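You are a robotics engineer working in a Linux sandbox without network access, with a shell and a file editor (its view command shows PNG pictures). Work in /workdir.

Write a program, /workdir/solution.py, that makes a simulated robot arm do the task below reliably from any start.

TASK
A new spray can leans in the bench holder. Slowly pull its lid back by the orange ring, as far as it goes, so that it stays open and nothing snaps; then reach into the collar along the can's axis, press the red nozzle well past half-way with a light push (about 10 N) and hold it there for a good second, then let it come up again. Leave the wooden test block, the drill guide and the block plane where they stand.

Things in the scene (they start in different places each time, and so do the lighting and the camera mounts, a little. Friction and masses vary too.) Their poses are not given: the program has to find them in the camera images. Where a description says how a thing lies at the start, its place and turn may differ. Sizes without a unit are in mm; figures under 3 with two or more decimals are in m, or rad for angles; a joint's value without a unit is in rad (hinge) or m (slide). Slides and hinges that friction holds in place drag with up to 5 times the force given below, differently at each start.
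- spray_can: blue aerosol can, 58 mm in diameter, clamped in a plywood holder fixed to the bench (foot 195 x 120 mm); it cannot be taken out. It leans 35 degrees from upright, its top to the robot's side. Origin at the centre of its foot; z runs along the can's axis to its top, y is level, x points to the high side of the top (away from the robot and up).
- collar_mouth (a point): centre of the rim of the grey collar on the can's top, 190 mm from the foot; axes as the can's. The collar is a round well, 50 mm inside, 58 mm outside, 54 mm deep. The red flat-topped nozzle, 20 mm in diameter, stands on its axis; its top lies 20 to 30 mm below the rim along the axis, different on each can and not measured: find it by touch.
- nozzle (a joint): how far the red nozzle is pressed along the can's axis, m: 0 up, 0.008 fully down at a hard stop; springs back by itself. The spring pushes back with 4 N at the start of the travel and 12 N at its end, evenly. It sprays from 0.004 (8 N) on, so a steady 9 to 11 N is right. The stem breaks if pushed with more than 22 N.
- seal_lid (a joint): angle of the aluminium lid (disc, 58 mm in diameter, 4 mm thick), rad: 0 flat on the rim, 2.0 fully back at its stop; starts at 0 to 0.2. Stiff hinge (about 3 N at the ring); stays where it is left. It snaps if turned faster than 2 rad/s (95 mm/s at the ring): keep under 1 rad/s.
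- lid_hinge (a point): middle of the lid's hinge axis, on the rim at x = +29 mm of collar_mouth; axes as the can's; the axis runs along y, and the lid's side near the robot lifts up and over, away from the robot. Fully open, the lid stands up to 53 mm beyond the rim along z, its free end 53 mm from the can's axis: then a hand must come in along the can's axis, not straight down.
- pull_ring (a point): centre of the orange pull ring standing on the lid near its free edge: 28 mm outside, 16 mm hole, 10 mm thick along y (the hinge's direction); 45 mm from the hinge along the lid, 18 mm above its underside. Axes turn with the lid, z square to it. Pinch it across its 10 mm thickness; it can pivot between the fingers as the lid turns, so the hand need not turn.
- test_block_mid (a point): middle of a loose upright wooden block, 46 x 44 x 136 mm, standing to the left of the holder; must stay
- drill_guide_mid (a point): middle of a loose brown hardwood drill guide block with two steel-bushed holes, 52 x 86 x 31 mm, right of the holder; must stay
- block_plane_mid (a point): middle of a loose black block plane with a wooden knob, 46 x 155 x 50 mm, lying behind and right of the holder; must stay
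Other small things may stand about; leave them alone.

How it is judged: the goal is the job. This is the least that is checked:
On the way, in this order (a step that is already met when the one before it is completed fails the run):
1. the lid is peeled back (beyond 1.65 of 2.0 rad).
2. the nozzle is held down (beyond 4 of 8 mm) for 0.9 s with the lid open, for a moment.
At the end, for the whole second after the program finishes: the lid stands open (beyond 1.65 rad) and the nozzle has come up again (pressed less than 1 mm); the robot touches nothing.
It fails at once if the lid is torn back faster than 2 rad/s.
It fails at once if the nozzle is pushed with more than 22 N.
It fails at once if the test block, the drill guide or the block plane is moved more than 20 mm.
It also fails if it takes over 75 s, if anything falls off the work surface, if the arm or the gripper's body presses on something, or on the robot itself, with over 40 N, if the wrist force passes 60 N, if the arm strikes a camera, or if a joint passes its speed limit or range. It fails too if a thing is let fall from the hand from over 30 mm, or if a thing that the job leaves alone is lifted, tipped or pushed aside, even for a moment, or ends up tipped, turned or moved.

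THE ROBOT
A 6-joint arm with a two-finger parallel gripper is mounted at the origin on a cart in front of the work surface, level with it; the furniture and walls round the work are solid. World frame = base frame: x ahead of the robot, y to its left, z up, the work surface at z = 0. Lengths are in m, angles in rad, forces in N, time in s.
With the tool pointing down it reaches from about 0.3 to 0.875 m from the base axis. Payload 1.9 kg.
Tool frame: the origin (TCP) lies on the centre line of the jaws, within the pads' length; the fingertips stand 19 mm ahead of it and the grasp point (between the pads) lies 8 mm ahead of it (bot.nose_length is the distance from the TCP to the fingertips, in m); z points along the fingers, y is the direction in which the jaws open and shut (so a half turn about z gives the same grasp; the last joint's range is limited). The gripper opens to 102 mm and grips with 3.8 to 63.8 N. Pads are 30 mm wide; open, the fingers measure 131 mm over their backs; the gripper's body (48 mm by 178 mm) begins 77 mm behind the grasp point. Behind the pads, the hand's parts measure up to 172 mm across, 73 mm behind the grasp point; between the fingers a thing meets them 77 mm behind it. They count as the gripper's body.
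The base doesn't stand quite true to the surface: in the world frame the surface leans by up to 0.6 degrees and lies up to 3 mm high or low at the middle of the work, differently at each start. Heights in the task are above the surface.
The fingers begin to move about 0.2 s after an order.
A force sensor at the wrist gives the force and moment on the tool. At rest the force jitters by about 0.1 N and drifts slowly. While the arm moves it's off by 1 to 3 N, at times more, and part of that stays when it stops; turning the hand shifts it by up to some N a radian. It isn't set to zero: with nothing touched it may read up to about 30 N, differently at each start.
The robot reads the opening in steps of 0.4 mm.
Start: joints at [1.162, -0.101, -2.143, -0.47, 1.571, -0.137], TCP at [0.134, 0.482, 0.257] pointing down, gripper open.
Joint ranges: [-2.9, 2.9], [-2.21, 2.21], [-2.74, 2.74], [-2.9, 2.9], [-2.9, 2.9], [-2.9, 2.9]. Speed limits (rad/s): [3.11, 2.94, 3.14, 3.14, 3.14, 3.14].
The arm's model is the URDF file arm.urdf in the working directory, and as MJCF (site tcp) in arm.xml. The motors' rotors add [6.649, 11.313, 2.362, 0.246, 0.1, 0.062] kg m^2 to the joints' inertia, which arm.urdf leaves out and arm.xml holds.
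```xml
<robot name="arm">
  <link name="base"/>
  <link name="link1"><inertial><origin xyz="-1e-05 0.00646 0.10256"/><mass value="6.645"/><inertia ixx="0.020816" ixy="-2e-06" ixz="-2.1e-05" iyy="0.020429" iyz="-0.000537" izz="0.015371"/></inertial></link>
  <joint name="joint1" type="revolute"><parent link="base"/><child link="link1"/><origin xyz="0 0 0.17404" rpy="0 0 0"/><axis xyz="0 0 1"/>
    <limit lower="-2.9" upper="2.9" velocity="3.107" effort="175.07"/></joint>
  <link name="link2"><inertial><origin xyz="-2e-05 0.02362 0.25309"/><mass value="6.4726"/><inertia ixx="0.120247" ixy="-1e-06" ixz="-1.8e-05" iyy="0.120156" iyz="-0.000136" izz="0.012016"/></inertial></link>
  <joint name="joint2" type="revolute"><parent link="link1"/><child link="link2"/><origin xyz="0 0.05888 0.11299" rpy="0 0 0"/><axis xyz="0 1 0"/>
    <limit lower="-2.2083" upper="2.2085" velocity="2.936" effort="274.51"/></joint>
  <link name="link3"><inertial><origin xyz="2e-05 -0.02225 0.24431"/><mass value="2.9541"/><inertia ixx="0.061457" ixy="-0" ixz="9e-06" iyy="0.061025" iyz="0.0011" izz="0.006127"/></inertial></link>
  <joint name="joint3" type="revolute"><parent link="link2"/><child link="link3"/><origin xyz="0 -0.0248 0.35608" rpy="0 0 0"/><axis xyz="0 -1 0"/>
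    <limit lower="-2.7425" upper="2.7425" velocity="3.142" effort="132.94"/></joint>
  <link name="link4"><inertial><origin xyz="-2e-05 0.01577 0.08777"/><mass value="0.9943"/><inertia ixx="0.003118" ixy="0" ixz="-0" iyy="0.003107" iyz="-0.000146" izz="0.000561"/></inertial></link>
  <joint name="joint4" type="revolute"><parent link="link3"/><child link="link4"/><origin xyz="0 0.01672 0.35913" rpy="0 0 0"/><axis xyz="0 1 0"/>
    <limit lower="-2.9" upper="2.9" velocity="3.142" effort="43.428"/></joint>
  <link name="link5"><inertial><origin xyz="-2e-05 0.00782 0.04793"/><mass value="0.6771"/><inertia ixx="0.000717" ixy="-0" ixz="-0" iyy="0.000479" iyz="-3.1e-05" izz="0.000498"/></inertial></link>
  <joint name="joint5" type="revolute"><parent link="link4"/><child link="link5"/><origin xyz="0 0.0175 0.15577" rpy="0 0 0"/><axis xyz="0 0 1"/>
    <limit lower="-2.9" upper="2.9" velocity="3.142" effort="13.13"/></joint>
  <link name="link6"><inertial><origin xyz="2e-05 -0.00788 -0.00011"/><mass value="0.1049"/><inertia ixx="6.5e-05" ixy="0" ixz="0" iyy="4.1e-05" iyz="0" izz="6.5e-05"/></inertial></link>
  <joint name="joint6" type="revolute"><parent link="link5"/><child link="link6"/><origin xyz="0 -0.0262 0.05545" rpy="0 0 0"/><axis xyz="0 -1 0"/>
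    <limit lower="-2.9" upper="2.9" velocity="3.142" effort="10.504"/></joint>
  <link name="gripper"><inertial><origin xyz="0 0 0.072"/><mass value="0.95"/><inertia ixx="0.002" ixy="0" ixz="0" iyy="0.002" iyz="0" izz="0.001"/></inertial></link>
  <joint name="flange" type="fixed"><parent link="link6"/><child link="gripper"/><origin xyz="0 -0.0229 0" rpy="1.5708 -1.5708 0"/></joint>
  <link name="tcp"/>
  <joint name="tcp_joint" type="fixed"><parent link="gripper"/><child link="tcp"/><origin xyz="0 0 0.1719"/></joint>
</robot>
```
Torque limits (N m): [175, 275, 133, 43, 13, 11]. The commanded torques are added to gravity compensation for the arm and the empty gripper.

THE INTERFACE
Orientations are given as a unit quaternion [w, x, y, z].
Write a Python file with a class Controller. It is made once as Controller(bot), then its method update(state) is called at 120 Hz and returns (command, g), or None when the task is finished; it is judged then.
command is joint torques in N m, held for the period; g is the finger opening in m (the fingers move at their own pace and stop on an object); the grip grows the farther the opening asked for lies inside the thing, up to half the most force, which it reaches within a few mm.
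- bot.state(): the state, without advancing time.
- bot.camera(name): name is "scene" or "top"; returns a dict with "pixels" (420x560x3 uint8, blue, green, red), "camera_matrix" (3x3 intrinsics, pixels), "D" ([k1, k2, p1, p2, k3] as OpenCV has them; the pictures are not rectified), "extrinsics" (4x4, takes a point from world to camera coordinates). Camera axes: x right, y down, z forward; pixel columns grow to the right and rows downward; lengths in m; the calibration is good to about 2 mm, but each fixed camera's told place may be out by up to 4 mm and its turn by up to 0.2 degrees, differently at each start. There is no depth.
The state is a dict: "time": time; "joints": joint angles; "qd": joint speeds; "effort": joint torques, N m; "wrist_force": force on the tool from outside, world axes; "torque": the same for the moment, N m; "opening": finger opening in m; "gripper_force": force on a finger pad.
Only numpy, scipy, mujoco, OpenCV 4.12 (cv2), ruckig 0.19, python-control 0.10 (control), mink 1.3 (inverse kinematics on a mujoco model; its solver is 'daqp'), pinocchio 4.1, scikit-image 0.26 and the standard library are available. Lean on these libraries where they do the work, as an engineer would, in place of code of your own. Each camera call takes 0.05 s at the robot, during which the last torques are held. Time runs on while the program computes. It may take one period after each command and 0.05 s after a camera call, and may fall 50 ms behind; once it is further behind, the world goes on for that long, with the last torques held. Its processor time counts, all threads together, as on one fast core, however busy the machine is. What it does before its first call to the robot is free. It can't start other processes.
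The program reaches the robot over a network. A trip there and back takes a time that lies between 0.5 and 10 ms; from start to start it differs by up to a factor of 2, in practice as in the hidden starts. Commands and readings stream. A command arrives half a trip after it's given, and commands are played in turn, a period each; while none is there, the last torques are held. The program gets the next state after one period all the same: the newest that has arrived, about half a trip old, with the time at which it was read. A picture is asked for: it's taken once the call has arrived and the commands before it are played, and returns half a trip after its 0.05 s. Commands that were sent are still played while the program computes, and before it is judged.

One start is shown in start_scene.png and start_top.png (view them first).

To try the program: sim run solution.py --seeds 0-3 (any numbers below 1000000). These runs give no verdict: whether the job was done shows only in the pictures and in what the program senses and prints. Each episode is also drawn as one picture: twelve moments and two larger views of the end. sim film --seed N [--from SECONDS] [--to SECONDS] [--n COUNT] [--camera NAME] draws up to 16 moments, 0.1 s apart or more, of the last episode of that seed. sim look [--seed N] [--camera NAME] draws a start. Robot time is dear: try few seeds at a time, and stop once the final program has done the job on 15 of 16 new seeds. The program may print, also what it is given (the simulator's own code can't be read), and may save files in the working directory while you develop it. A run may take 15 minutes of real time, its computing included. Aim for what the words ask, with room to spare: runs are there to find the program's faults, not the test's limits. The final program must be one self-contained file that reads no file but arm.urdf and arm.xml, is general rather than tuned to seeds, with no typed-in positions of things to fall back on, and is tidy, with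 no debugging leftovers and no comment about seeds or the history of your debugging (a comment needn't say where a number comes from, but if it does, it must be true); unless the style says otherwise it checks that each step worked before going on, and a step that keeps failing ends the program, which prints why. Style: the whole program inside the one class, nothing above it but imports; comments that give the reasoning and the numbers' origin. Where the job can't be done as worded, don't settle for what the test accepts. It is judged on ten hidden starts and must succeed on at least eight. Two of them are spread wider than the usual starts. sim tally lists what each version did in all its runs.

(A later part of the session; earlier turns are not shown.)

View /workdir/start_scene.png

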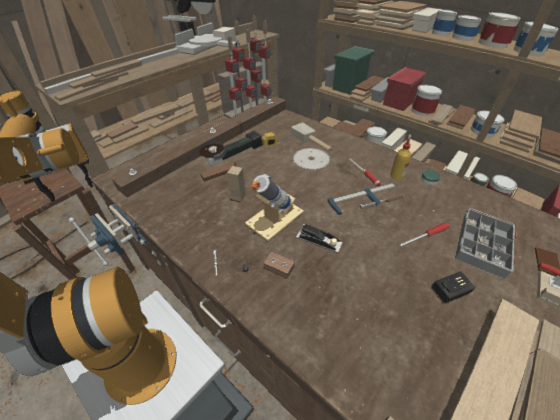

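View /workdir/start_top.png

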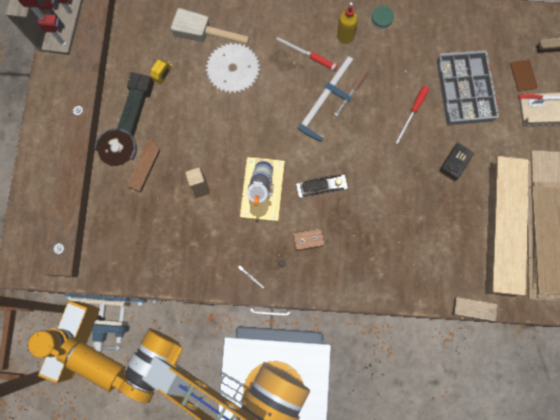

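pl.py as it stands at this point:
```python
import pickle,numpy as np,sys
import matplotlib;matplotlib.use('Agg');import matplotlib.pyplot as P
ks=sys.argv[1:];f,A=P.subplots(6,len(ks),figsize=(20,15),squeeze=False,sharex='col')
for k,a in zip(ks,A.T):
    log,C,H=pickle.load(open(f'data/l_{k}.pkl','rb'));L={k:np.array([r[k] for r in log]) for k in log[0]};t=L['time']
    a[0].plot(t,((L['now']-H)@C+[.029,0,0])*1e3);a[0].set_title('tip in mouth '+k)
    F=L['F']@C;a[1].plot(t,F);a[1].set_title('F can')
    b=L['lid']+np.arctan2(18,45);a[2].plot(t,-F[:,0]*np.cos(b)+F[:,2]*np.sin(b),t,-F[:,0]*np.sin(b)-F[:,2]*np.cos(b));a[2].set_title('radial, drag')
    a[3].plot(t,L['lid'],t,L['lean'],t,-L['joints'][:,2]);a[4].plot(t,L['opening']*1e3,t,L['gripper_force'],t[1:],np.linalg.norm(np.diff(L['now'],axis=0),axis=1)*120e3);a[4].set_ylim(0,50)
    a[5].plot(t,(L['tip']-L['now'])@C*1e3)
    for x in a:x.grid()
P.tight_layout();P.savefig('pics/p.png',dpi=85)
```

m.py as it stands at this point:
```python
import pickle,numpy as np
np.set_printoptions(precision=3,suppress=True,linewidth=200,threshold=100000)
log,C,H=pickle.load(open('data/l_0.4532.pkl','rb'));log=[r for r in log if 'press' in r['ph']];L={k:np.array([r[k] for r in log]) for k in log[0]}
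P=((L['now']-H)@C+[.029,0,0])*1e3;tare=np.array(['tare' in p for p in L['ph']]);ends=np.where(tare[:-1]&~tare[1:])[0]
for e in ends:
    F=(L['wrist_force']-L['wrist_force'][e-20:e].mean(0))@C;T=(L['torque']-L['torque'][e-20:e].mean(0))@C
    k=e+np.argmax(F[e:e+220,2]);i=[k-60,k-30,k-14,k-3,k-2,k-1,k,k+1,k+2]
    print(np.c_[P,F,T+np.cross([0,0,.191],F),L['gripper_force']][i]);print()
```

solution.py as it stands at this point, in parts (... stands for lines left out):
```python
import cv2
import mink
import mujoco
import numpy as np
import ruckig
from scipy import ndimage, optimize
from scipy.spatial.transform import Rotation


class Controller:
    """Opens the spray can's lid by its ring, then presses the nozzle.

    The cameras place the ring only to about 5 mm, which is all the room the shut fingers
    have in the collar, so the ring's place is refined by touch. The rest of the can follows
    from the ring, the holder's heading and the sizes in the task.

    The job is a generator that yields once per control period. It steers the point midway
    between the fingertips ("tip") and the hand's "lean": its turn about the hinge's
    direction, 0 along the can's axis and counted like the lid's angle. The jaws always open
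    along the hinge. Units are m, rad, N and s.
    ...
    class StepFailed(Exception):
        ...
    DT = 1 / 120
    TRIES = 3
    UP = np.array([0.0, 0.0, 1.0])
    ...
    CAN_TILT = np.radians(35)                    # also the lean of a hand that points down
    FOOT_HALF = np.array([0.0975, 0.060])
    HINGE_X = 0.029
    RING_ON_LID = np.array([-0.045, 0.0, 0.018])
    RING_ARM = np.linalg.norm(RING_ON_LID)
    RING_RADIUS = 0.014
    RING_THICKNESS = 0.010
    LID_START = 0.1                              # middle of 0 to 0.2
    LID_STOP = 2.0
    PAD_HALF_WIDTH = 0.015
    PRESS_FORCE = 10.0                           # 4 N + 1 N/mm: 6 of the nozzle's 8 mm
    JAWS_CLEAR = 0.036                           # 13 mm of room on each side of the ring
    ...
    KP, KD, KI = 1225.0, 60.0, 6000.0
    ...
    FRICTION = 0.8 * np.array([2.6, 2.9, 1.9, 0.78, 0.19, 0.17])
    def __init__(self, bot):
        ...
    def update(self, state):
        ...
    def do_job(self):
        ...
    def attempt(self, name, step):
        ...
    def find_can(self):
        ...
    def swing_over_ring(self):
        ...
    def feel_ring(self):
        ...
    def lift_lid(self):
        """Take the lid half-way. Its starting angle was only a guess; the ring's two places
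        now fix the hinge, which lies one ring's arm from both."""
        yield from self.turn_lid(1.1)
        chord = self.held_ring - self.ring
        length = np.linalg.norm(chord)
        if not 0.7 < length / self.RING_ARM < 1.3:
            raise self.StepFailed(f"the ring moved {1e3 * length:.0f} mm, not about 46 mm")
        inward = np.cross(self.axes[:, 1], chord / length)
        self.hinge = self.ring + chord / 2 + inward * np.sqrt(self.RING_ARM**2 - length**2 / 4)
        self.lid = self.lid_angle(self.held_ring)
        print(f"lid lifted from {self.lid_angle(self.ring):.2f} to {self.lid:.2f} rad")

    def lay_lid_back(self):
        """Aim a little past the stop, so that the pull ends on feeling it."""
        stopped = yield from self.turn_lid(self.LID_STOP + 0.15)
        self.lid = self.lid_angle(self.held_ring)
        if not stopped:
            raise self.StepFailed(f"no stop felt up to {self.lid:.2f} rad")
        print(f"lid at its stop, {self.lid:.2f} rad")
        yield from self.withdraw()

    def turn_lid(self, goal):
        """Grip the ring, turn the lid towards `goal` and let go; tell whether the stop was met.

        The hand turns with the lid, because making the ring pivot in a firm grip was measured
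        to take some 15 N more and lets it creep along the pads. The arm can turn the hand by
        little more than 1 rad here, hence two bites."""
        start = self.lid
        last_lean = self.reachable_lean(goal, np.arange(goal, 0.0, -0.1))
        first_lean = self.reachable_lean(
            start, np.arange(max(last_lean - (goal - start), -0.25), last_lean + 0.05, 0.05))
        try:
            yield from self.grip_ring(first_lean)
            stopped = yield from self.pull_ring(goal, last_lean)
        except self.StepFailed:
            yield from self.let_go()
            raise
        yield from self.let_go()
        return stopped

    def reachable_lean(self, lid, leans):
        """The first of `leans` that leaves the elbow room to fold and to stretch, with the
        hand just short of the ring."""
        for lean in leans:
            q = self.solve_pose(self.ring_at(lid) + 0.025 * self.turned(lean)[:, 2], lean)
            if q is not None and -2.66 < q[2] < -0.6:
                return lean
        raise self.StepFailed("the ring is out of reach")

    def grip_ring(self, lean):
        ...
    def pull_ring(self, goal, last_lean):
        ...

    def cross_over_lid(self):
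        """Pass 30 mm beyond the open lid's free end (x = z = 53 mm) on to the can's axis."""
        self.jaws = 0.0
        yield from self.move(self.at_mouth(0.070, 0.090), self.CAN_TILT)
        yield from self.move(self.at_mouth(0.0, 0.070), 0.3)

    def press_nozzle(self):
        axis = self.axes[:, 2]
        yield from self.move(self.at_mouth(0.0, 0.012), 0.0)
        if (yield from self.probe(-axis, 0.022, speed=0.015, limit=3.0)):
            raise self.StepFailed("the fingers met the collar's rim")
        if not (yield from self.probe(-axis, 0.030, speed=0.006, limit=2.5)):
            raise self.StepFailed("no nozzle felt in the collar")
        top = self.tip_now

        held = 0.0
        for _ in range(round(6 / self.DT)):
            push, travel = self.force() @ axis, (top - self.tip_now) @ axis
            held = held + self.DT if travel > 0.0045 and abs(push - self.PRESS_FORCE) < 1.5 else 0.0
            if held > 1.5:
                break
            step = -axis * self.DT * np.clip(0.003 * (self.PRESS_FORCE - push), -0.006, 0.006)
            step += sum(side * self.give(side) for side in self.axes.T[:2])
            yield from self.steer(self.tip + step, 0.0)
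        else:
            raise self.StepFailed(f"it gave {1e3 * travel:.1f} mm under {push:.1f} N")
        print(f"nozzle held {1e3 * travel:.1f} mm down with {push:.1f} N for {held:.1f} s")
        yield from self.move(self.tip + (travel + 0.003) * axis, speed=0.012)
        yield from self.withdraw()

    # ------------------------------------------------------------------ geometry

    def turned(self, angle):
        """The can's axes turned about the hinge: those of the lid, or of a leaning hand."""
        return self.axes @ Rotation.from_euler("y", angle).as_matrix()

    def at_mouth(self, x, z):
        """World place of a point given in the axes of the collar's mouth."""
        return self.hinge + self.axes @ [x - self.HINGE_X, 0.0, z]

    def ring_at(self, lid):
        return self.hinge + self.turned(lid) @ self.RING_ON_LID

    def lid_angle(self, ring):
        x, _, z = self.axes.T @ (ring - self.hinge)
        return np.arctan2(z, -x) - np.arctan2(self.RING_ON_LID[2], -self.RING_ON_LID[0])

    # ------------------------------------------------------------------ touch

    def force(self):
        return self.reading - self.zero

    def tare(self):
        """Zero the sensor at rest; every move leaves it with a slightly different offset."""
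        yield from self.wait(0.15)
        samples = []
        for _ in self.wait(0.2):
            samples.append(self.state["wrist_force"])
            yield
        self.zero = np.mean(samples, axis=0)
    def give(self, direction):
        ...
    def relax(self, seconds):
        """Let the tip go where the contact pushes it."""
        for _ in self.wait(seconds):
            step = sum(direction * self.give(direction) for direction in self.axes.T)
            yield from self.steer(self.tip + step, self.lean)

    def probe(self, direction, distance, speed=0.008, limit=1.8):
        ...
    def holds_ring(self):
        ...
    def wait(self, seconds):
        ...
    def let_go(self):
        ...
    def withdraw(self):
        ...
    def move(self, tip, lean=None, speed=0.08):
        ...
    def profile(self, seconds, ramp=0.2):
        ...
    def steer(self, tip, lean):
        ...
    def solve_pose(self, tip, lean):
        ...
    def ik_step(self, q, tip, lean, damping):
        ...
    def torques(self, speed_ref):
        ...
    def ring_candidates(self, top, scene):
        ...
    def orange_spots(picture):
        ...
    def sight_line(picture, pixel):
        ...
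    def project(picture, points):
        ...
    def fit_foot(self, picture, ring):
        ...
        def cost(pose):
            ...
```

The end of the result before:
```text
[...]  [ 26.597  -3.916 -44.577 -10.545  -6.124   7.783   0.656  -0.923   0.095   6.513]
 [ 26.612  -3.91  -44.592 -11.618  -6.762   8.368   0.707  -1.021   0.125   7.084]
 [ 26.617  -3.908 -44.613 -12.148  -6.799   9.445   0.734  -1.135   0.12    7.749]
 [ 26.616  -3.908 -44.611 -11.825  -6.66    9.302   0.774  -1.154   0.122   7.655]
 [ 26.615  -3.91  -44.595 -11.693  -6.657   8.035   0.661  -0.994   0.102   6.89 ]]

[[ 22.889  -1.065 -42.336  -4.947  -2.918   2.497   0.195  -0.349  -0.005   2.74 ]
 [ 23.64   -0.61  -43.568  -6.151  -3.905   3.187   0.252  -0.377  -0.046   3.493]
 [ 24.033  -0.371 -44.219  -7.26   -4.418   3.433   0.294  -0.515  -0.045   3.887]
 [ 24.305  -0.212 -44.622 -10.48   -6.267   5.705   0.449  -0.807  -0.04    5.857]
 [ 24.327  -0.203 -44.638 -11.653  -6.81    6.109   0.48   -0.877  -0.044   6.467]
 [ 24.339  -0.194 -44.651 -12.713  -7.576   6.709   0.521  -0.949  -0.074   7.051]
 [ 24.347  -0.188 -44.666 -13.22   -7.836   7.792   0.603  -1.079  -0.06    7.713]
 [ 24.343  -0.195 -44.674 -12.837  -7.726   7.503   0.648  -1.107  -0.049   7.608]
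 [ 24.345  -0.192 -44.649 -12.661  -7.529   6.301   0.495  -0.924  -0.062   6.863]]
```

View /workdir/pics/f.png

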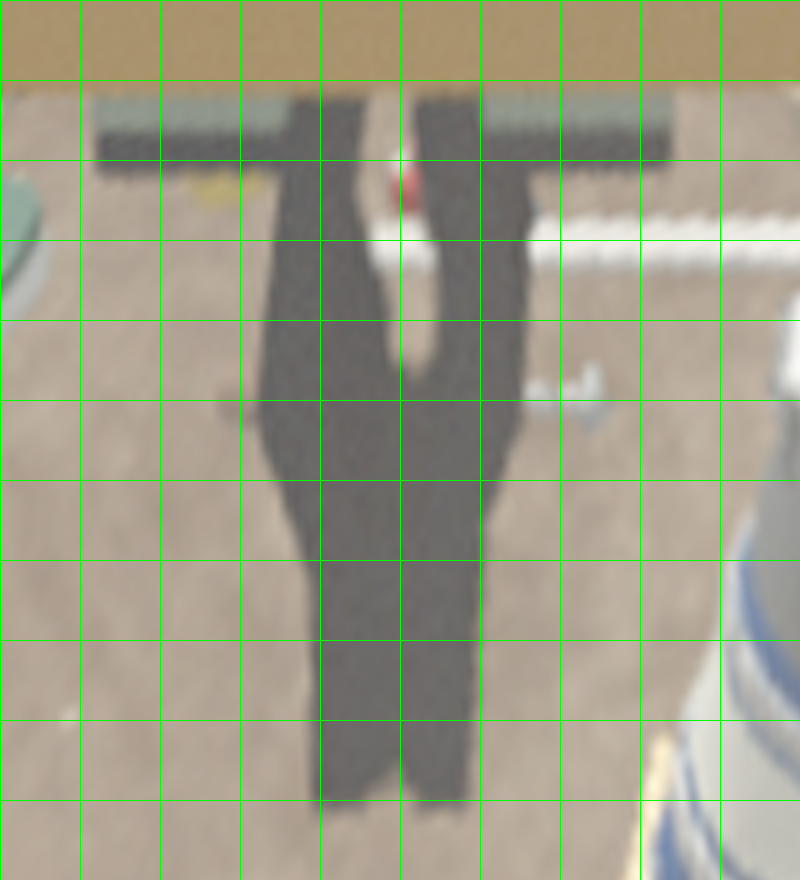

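```bash
cd /workdir; sed -i "s|^P=((L|from scipy.spatial.transform import Rotation as Ro;C=Ro.from_euler('ZY',[-19.3,-35],degrees=True).as_matrix()\n&|; s/k-3,k-2,k-1,k,k+1,k+2/k-2,k-1,k,k+1/" m.py; python3 m.py; sim film --seed 2 --from 58 --to 66 --n 4 --camera top; sim film --seed 2 --from 66 --to 66 --n 1 --camera scene
python3 -c "
import pickle,cv2
p=pickle.load(open('/workdir/data/fing.pkl','rb'))
cv2.imwrite('/workdir/pics/f.png',cv2.resize(p[0][0]['pixels'][185:255,250:320],None,fx=12,fy=12,interpolation=cv2.INTER_CUBIC))"
```

View /workdir/pics/f.png

```text
[[ -0.961   0.023 -31.356  -2.721   0.083   5.408  -0.055   0.032   0.004   2.745]
 [ -0.952   0.026 -32.872  -3.283   0.047   7.154   0.006   0.065  -0.007   3.498]
 [ -0.95    0.028 -33.67   -3.57    0.34    7.788  -0.052   0.089   0.012   3.896]
 [ -0.915   0.03  -34.198  -6.043   0.017  13.185  -0.009   0.152   0.012   6.636]
 [ -0.907   0.027 -34.218  -6.966  -0.197  14.35    0.014   0.13    0.023   7.176]
 [ -0.917   0.031 -34.238  -6.718   0.027  15.455  -0.018   0.151   0.017   7.824]
 [ -0.921   0.029 -34.238  -6.577   0.102  14.962  -0.015   0.077   0.011   7.743]]

[[  1.042   0.092 -31.345  -2.573  -0.412   5.462   0.016   0.067   0.001   2.74 ]
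 [  1.052   0.1   -32.858  -2.86   -0.231   6.897   0.006   0.132   0.017   3.492]
 [  1.053   0.101 -33.659  -3.104  -0.375   7.757   0.008   0.155   0.006   3.889]
 [  1.084   0.087 -34.197  -5.75    0.621  13.323   0.027   0.184   0.013   6.58 ]
 [  1.085   0.087 -34.219  -6.419   0.632  14.489   0.038   0.236   0.016   7.154]
 [  1.082   0.086 -34.236  -6.31    0.693  15.627   0.029   0.204   0.009   7.792]
 [  1.082   0.081 -34.235  -6.207   0.683  15.113   0.047   0.139   0.004   7.701]]

[[ -2.511   0.03  -31.332  -3.21   -0.518   5.51    0.032   0.056  -0.012   2.732]
 [ -2.501   0.037 -32.838  -4.012  -0.68    7.103   0.033   0.063   0.016   3.481]
 [ -2.492   0.045 -33.632  -4.449  -0.682   7.72    0.002   0.045   0.007   3.877]
 [ -2.466   0.032 -34.183  -6.518   0.151  12.469   0.021   0.113   0.006   6.225]
 [ -2.46    0.03  -34.208  -7.264   0.2    13.801   0.032   0.124   0.012   6.826]
 [ -2.462   0.032 -34.226  -7.041   0.2    14.977   0.038   0.145   0.02    7.491]
 [ -2.47    0.026 -34.227  -6.838   0.183  14.4     0.062   0.088   0.014   7.393]]

[[  2.549  -0.059 -31.348  -2.389   0.124   5.644  -0.046   0.113   0.011   2.741]
 [  2.553  -0.049 -32.864  -2.776  -0.467   6.892  -0.001   0.157   0.008   3.495]
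 [  2.562  -0.041 -33.665  -3.196  -0.446   8.019   0.013   0.141   0.02    3.894]
 [  2.591  -0.041 -34.198  -5.665  -0.63   13.366  -0.024   0.228   0.016   6.655]
 [  2.598  -0.039 -34.217  -6.271  -0.762  14.577   0.019   0.244   0.022   7.227]
 [  2.597  -0.041 -34.235  -6.133  -0.616  15.667  -0.021   0.237   0.011   7.893]
 [  2.586  -0.042 -34.237  -5.805  -0.586  15.264  -0.003   0.202   0.019   7.804]]

[[ -0.025  -0.974 -31.34   -3.1    -0.383   5.531   0.063   0.1     0.014   2.74 ]
 [ -0.013  -0.97  -32.846  -3.977  -0.315   7.236   0.032   0.116   0.012   3.488]
 [ -0.005  -0.958 -33.644  -4.429  -0.411   7.929   0.014   0.138   0.013   3.885]
 [  0.023  -0.96  -34.184  -6.746  -0.735  12.626   0.082   0.189   0.028   6.362]
 [  0.035  -0.961 -34.204  -7.491  -0.844  13.735   0.1     0.19    0.032   6.931]
 [  0.029  -0.959 -34.225  -7.311  -0.484  15.059   0.046   0.181   0.035   7.58 ]
 [  0.027  -0.963 -34.225  -7.169  -0.427  14.658   0.052   0.13    0.032   7.485]]

[[  0.028   0.999 -31.358  -2.729  -0.203   5.28    0.004   0.084   0.001   2.744]
 [  0.032   1.003 -32.877  -3.519  -0.313   7.096   0.063   0.07    0.013   3.499]
 [  0.042   1.008 -33.677  -3.72   -0.614   7.903   0.067   0.089  -0.006   3.897]
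 [  0.075   1.005 -34.202  -6.207  -0.388  13.293   0.044   0.199   0.014   6.66 ]
 [  0.079   1.006 -34.224  -6.934  -0.542  14.387   0.08    0.193  -0.015   7.249]
 [  0.076   1.005 -34.241  -6.799  -0.217  15.831  -0.006   0.177  -0.004   7.92 ]
 [  0.074   1.008 -34.24   -6.657  -0.432  15.342   0.064   0.116   0.007   7.795]]

[[  0.062  -2.155 -31.33   -2.482  -0.333   5.736   0.074   0.045   0.005   2.736]
 [  0.067  -2.147 -32.851  -2.962  -0.5     7.262   0.087   0.052   0.009   3.491]
 [  0.071  -2.144 -33.65   -3.248  -0.894   8.398   0.167   0.05    0.022   3.888]
 [  0.106  -2.151 -34.187  -5.525   0.085  13.37    0.13    0.145   0.014   6.513]
 [  0.11   -2.154 -34.208  -6.211   0.081  14.565   0.142   0.142   0.042   7.084]
 [  0.103  -2.155 -34.228  -5.984   0.319  15.72    0.103   0.165   0.032   7.749]
 [  0.104  -2.154 -34.226  -5.779   0.275  15.402   0.126   0.1     0.023   7.655]]

[[ -0.037   2.189 -31.35   -3.273   0.001   5.339  -0.01    0.073   0.002   2.74 ]
 [ -0.024   2.199 -32.863  -4.137  -0.237   6.787   0.003   0.148  -0.026   3.493]
 [ -0.021   2.205 -33.661  -4.992  -0.114   7.686  -0.029   0.076  -0.02    3.887]
 [  0.015   2.2   -34.198  -7.552   0.058  12.746  -0.054   0.136  -0.024   6.467]
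 [  0.021   2.202 -34.217  -8.274  -0.063  13.984  -0.068   0.164  -0.034   7.051]
 [  0.02    2.203 -34.235  -8.12   -0.03   15.197  -0.057   0.149  -0.03    7.713]
 [  0.01    2.199 -34.237  -7.969  -0.129  14.739  -0.027   0.057  -0.024   7.608]]

picture: /workdir/pics/part_0_2.png
picture: /workdir/pics/part_1_2.png
```

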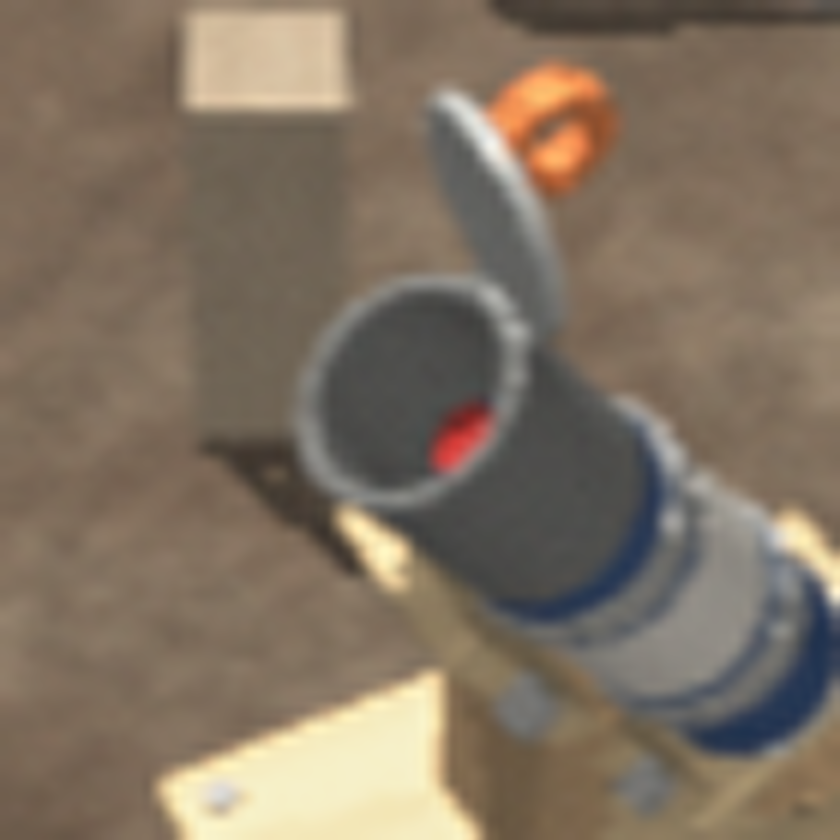

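```bash
cd /workdir; head -9 ed.py | head -8 > edh.py; cat edh.py > ed.py; cat >> ed.py <<'E'
between("        start = self.lid\n        last_lean","        try:\n            yield from self.grip_ring",'''        sweep = goal - self.lid
        least = yield from self.reachable_lean(self.lid, np.arange(-0.25, 1.0, 0.05))
        last_lean = yield from self.reachable_lean(
            goal, np.arange(max(goal, least + sweep), least, -0.05))
        first_lean = max(least, last_lean - sweep)
''')
rep('''                return lean
        raise''','''                return lean
            yield                                # one solution per period keeps the servo fed
        raise''')
rep('''        """Let the tip go where the contact pushes it."""
        for _ in self.wait(seconds):
''','''        """Let the tip go where the contact pushes it. The servo's integral is bled off, or it
        would go on pushing against the contact."""
        for _ in self.wait(seconds):
            self.integral *= 0.9
''')
open('solution.py','w').write(s)
E
python3 ed.py; cat solution.py tail_dev.py > dev.py; cat >> dev.py <<'E'
    def press_nozzle(s):
        ax=s.axes[:,2]
        yield from s.move(s.at_mouth(0,.012),0.)
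        yield from s.move(s.at_mouth(0,-.026),0.,speed=.04)
        for x,g,l in((0,0,0),(0,8,0),(0,12,0),(-2,0,.1),(2,0,-.08)):
            s.jaws=g*1e-3
            yield from s.move(s.at_mouth(x*1e-3,-.026),l)
            tr=[]
            for _ in s.probe(-ax,.012,speed=.005,limit=10.8):
                tr.append((((s.tip_now-s.at_mouth(0,0))@ax*1e3),s.force()@ax,s.state['gripper_force']));yield
            tr=np.array(tr);i=np.argmax(tr[:,1]>1.2)
            print(x,g,l,'first %.2f last %.2f travel %.2f'%(tr[i,0],tr[-1,0],tr[i,0]-tr[-1,0]),(2*tr[-16::2,2]).round(1))
            yield from s.move(s.tip+.007*ax)
        yield from s.withdraw()
E
sim run dev.py --seeds 2 | tee out.txt; python3 pl.py $(grep LOG out.txt | awk '{print $2}' | uniq)
```

View /workdir/pics/p.png

```text
seed 2: ran (57.45 s, 0.3 s of it while the program computed)
  peaks (forces smoothed over 0.04 s; joint_speed as a share of its limit): {'wrist_N': 16.48, 'joint_speed': 0.54}
  printed:
    ring seen at [ 0.454 -0.074  0.216], heading -19.3 deg
    ring felt [ 0.7 -0.2  1.2] mm from where it was seen
    lid lifted from 0.14 to 1.12 rad
    lid at its stop, 2.03 rad
    0 0 0 first -30.12 last -34.67 travel 4.55 [ 7.7  7.8  7.9  8.   8.1  8.2  9.3 11.2]
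    0 8 0 first -30.25 last -34.96 travel 4.70 [ 7.6  7.7  7.8  7.9  8.   8.7 10.  11.5]
    0 12 0 first -30.67 last -35.44 travel 4.76 [ 7.7  7.8  7.9  7.9  8.1  9.  10.1 11.3]
    -2 0 0.1 first -29.49 last -34.15 travel 4.66 [ 7.4  7.5  7.6  7.6  7.7  8.   9.  10.7]
    2 0 -0.08 first -29.63 last -34.29 travel 4.65 [ 7.9  8.   8.1  8.2  8.3  8.5  9.8 11.2]
    Done: the lid is open, and the nozzle was held down and let go.
    LOG 0.4534
seed 2 drawn, picture: /workdir/pics/film_20_2.png
1 run
```

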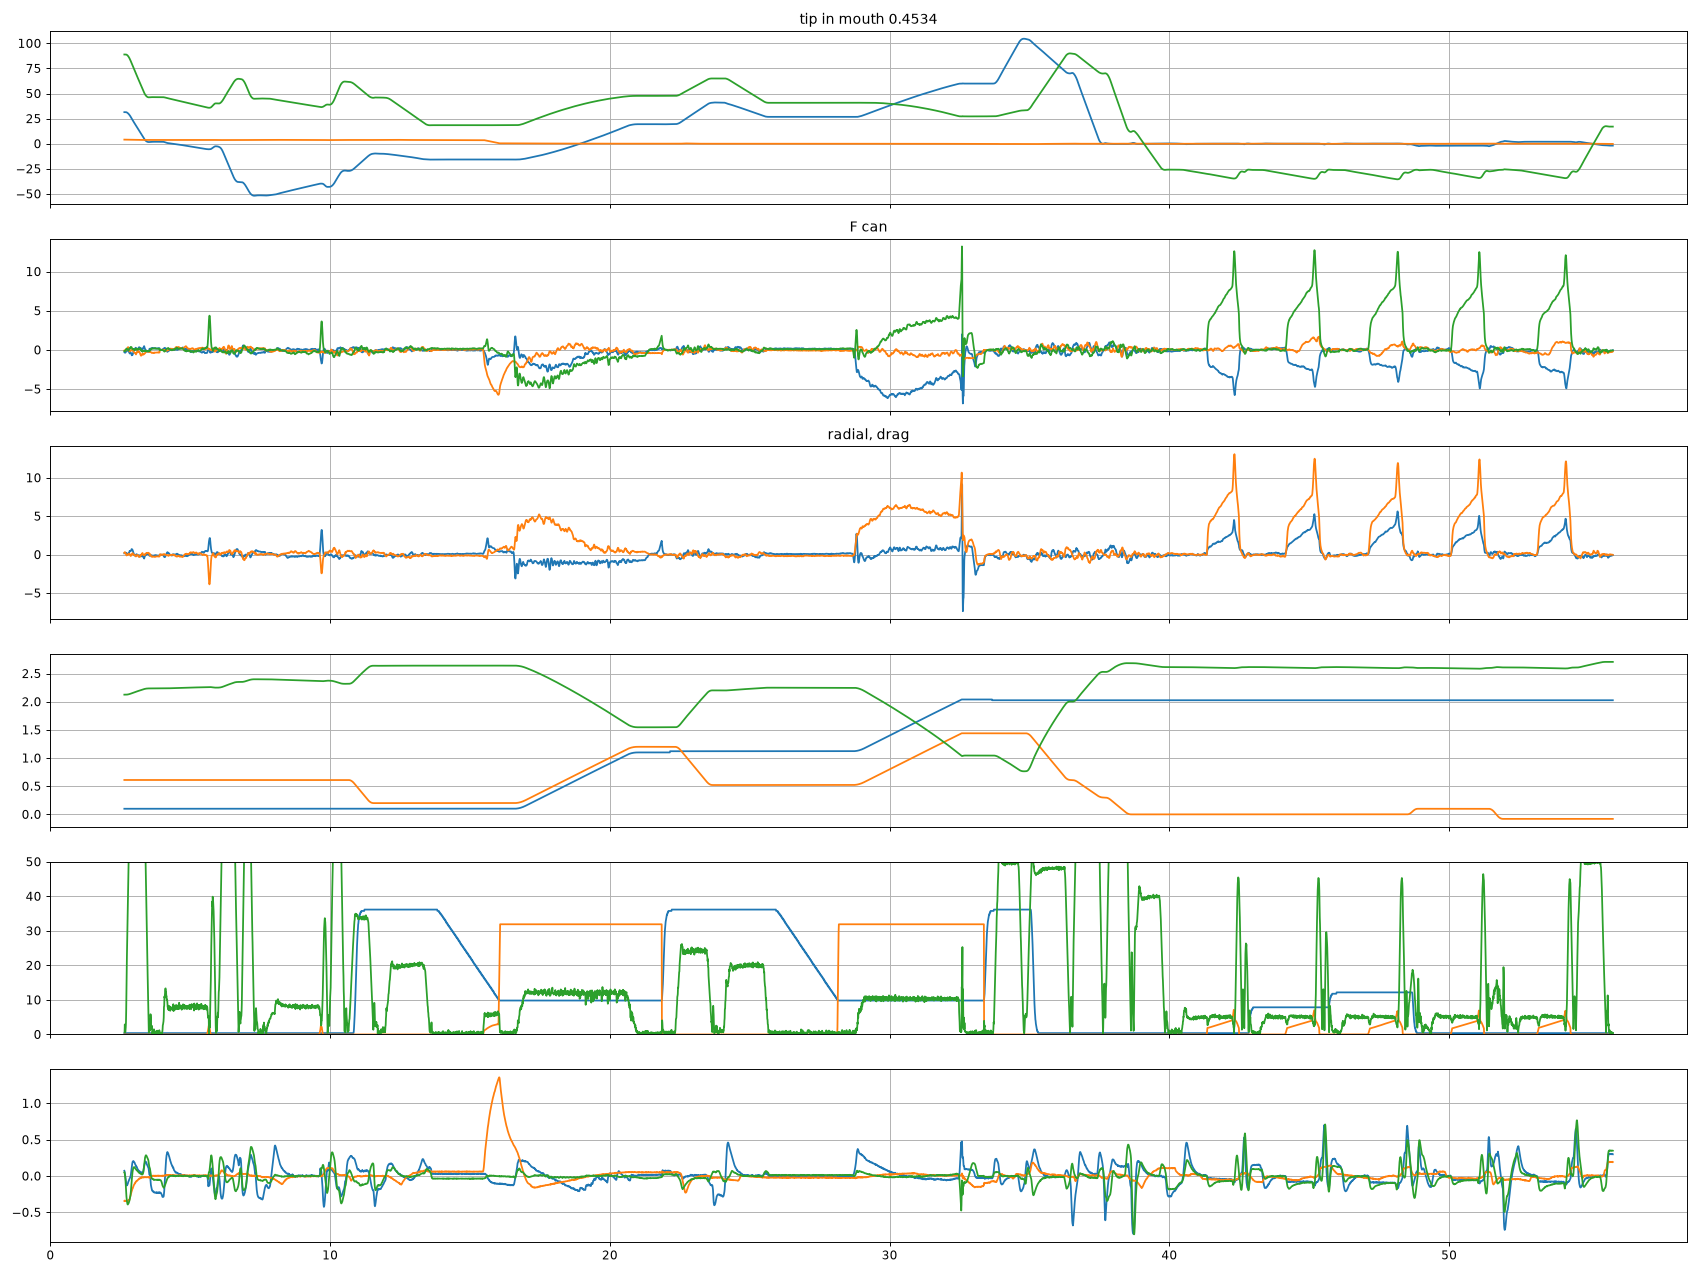

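```bash
cd /workdir; cat edh.py > ed.py; cat >> ed.py <<'E'
between("    def press_nozzle(self):","    # ------------------------------------------------------------------ geometry",'''    def press_nozzle(self):
        """Go 10 mm into the collar, then feel on to 40 mm for the nozzle (20 to 30 mm down)."""
        axis = self.axes[:, 2]
        yield from self.move(self.at_mouth(0.0, 0.012), 0.0)
        if (yield from self.probe(-axis, 0.022, speed=0.015, limit=3.0)):
            raise self.StepFailed("the fingers met the collar's rim")
        if not (yield from self.probe(-axis, 0.030, speed=0.006, limit=2.5)):
            raise self.StepFailed("no nozzle felt in the collar")
        top = self.tip_now                       # 2.5 N is less than the spring's 4 N preload
        print(f"nozzle felt {1e3 * (self.hinge - top) @ axis:.1f} mm below the rim")
        yield from self.hold_nozzle(top)
        yield from self.release_nozzle(top)
        yield from self.withdraw()

    def hold_nozzle(self, top):
        """Keep 9 to 11 N on the nozzle for 1.5 s; its travel shows that the push went into it."""
        axis = self.axes[:, 2]
        held = 0.0
        for _ in self.wait(6.0):
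            push, travel = self.force() @ axis, (top - self.tip_now) @ axis
            held = held + self.DT if abs(push - self.PRESS_FORCE) < 1.0 else 0.0
            if held > 1.5:
                break
            # Against the 1 N/mm spring, 2 mm/s per N settles with a time constant of 0.5 s.
            step = -axis * self.DT * np.clip(0.002 * (self.PRESS_FORCE - push), -0.006, 0.006)
            step += sum(side * self.give(side) for side in self.axes.T[:2])
            yield from self.steer(self.tip + step, self.lean)
        else:
            raise self.StepFailed(f"the push did not settle ({push:.1f} N)")
        if travel < 0.0038:                      # 4 mm sprays; the touch is noticed a bit late
            raise self.StepFailed(f"it gave only {1e3 * travel:.1f} mm under {push:.1f} N")
        print(f"nozzle held {1e3 * travel:.1f} mm down with {push:.1f} N for {held:.1f} s")
        # The deepest nozzles were measured to bottom out, about 34.5 mm below the rim, before
        # they have gone 6 mm. Pushing harder would gain nothing and risk the stem.
        if travel < 0.005:
            print("Note: this nozzle stops only just past half-way and goes no farther.")

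    def release_nozzle(self, top):
        """Ease off slowly; a nozzle that comes up keeps pushing on the fingers to the top."""
        axis = self.axes[:, 2]
        still_down = np.inf
        for _ in self.move(top + 0.003 * axis, speed=0.008):
            if self.force() @ axis > 2.0:
                still_down = (top - self.tip_now) @ axis
            yield
        if still_down > 0.001:
            raise self.StepFailed("the nozzle did not follow the fingers up")

''')
rep("self.turn_lid(self.LID_STOP + 0.15)","self.turn_lid(max(self.LID_STOP, self.lid) + 0.15)")
rep("        if not stopped:\n","        if not stopped or self.lid < self.LID_STOP - 0.1:\n")
rep('''        print(f"lid lifted from {self.lid_angle(self.ring):.2f} to {self.lid:.2f} rad")''','''        print(f"lid lifted from {self.lid_angle(self.ring):.2f} to {self.lid:.2f} rad")''')
rep("        return np.arctan2(z, -x) - np.arctan2","        return np.arctan2(z, -x) - np.arctan2")
rep('''    The cameras place the ring only to about 5 mm, which is all the room the shut fingers
    have in the collar,''','''    The cameras place the ring only to about 5 mm, which is most of the room the shut fingers
    have in the collar,''')
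open('solution.py','w').write(s)
E
python3 ed.py
cat > kin.py <<'E'
import pickle,numpy as np,solution,io,contextlib
from scipy.spatial.transform import Rotation as Ro
d=pickle.load(open('data/s0.pkl','rb'))
class B:
    nose_length=.019
    def state(s):return d['state']
class C(solution.Controller):
    def find_can(s):
        yield; s.ring=RING.copy();s.axes=Ro.from_euler('ZY',[YAW,-s.CAN_TILT]).as_matrix()
    def probe(s,dr,dist,speed=.008,limit=1.8):
        hit=limit<3;yield from s.move(s.tip+dr*(dist/2 if limit<2 else .025 if hit else dist));return hit
    def holds_ring(s):return True
    def pull_ring(s,g,l):
        yield from super().pull_ring(g,l);return True
    def hold_nozzle(s,t):
        s.deep=np.degrees(np.arccos(min(1,-s.data.site_xmat[0].reshape(3,3)[:,2]@s.axes[:,2])));yield
    def release_nozzle(s,t):yield
for r in(.39,.42,.45,.6,.66,.7):
  for b,dy in((0,0),(.5,-.7),(-.5,.6),(-.5,-.4)):
    RING=np.array([r*np.cos(b),r*np.sin(b),.22]);YAW=b+dy;c=C(B());Q=[];err=0;o=io.StringIO();c.deep=-1;prev=None
    with contextlib.redirect_stdout(o):
        while c.update(dict(d['state'],joints=c.q_ref)) is not None:
            Q.append(c.q_ref)
            if prev is not None:err=max(err,np.linalg.norm(prev-c.tip_now))
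            prev=c.tip
    Q=np.array(Q);print(r,b,dy,'vmax %.2f amax %.0f err %.2f tilt %.1f'%(abs(np.diff(Q,axis=0)).max()*120,abs(np.diff(Q,2,axis=0)).max()*14400,err*1e3,c.deep),Q[:,2].min().round(2),Q[:,2].max().round(2),o.getvalue().splitlines()[-1][:50])
E
python3 kin.py; sim run solution.py --seeds 3-6
```

```text
0.39 0 0 vmax 1.27 amax 8 err 0.44 tilt 14.8 -2.71 -0.51 Done: the lid is open, and the nozzle was held dow
0.39 0.5 -0.7 vmax 1.18 amax 12 err 0.27 tilt 8.1 -2.71 -0.49 Done: the lid is open, and the nozzle was held dow
0.39 -0.5 0.6 vmax 1.21 amax 10 err 0.23 tilt 9.4 -2.71 -0.48 Done: the lid is open, and the nozzle was held dow
0.39 -0.5 -0.4 vmax 1.17 amax 11 err 0.41 tilt 12.3 -2.71 -0.55 Done: the lid is open, and the nozzle was held dow
0.42 0 0 vmax 1.35 amax 13 err 0.35 tilt 4.8 -2.71 -0.56 Done: the lid is open, and the nozzle was held dow
0.42 0.5 -0.7 vmax 1.44 amax 41 err 0.08 tilt 0.0 -2.71 -0.48 Done: the lid is open, and the nozzle was held dow
0.42 -0.5 0.6 vmax 1.28 amax 12 err 0.11 tilt 2.8 -2.71 -0.5 Done: the lid is open, and the nozzle was held dow
0.42 -0.5 -0.4 vmax 1.83 amax 78 err 0.26 tilt 0.0 -2.71 -0.46 Done: the lid is open, and the nozzle was held dow
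0.45 0 0 vmax 1.67 amax 79 err 0.12 tilt 0.0 -2.71 -0.52 Done: the lid is open, and the nozzle was held dow
0.45 0.5 -0.7 vmax 1.37 amax 8 err 0.01 tilt 0.0 -2.65 -0.51 Done: the lid is open, and the nozzle was held dow
0.45 -0.5 0.6 vmax 1.29 amax 8 err 0.01 tilt 0.0 -2.68 -0.56 Done: the lid is open, and the nozzle was held dow
0.45 -0.5 -0.4 vmax 1.60 amax 9 err 0.01 tilt 0.0 -2.69 -0.54 Done: the lid is open, and the nozzle was held dow
0.6 0 0 vmax 1.80 amax 12 err 0.02 tilt 0.0 -2.31 -0.5 Done: the lid is open, and the nozzle was held dow
0.6 0.5 -0.7 vmax 1.63 amax 11 err 0.01 tilt 0.0 -2.22 -0.46 Done: the lid is open, and the nozzle was held dow
0.6 -0.5 0.6 vmax 1.51 amax 10 err 0.01 tilt 0.0 -2.25 -0.56 Done: the lid is open, and the nozzle was held dow
0.6 -0.5 -0.4 vmax 1.79 amax 13 err 0.02 tilt 0.0 -2.28 -0.46 Done: the lid is open, and the nozzle was held dow
0.66 0 0 vmax 1.73 amax 12 err 0.02 tilt 0.0 -2.15 -0.46 Done: the lid is open, and the nozzle was held dow
0.66 0.5 -0.7 vmax 1.61 amax 11 err 0.01 tilt 0.0 -2.14 -0.51 Done: the lid is open, and the nozzle was held dow
0.66 -0.5 0.6 vmax 1.42 amax 9 err 0.01 tilt 0.0 -2.14 -0.61 Done: the lid is open, and the nozzle was held dow
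0.66 -0.5 -0.4 vmax 1.49 amax 10 err 0.01 tilt 0.0 -2.14 -0.58 Done: the lid is open, and the nozzle was held dow
0.7 0 0 vmax 1.18 amax 7 err 0.01 tilt 0.0 -2.14 -0.63 Done: the lid is open, and the nozzle was held dow
0.7 0.5 -0.7 vmax 1.22 amax 8 err 0.01 tilt 0.0 -2.14 -0.6 Done: the lid is open, and the nozzle was held dow
0.7 -0.5 0.6 vmax 1.32 amax 8 err 0.01 tilt 0.0 -2.14 -0.54 Done: the lid is open, and the nozzle was held dow
0.7 -0.5 -0.4 vmax 1.31 amax 8 err 0.01 tilt 0.0 -2.14 -0.55 Done: the lid is open, and the nozzle was held dow
seed 3: ran (51.45 s)
  peaks (forces smoothed over 0.04 s; joint_speed as a share of its limit): {'wrist_N': 12.52, 'joint_speed': 0.41}
  printed:
    ring seen at [ 0.456 -0.199  0.22 ], heading -1.6 deg
    ring felt [ 2.3 -0.1 -6.2] mm from where it was seen
    lid lifted from 0.13 to 1.12 rad
    lid at its stop, 2.01 rad
    nozzle felt 23.4 mm below the rim
    nozzle held 6.4 mm down with 9.9 N for 1.5 s
    Done: the lid is open, and the nozzle was held down and let go.
seed 4: ran (52.02 s)
  peaks (forces smoothed over 0.04 s; joint_speed as a share of its limit): {'wrist_N': 10.74, 'joint_speed': 0.44}
  printed:
    ring seen at [0.566 0.016 0.23 ], heading -6.7 deg
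    ring felt [ 6.2 -0.7 -6.9] mm from where it was seen
    lid lifted from 0.18 to 1.15 rad
    lid at its stop, 2.02 rad
    nozzle felt 30.5 mm below the rim
    nozzle held 4.4 mm down with 10.0 N for 1.5 s
    Note: this nozzle stops only just past half-way and goes no farther.
    Done: the lid is open, and the nozzle was held down and let go.
seed 5: ran (50.55 s)
  peaks (forces smoothed over 0.04 s; joint_speed as a share of its limit): {'wrist_N': 13.15, 'joint_speed': 0.47}
  printed:
    ring seen at [0.46  0.114 0.22 ], heading -8.7 deg
    ring felt [ 1.3 -0.2 -3.3] mm from where it was seen
    lid lifted from 0.10 to 1.11 rad
    lid at its stop, 2.02 rad
    nozzle felt 24.3 mm below the rim
    nozzle held 6.4 mm down with 10.0 N for 1.5 s
    Done: the lid is open, and the nozzle was held down and let go.
seed 6: ran (50.49 s)
  peaks (forces smoothed over 0.04 s; joint_speed as a share of its limit): {'wrist_N': 19.95, 'joint_speed': 0.45}
  printed:
    ring seen at [ 0.532 -0.009  0.221], heading -7.8 deg
    ring felt [ 0.5 -0.1 -4.7] mm from where it was seen
    lid lifted from 0.06 to 1.06 rad
    lid at its stop, 2.03 rad
    nozzle felt 20.5 mm below the rim
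    nozzle held 6.3 mm down with 10.0 N for 1.5 s
    Done: the lid is open, and the nozzle was held down and let go.
seed 3 drawn, picture: /workdir/pics/film_24_3.png
seed 4 drawn, picture: /workdir/pics/film_24_4.png
seed 5 drawn, picture: /workdir/pics/film_24_5.png
seed 6 drawn, picture: /workdir/pics/film_24_6.png
4 run
```

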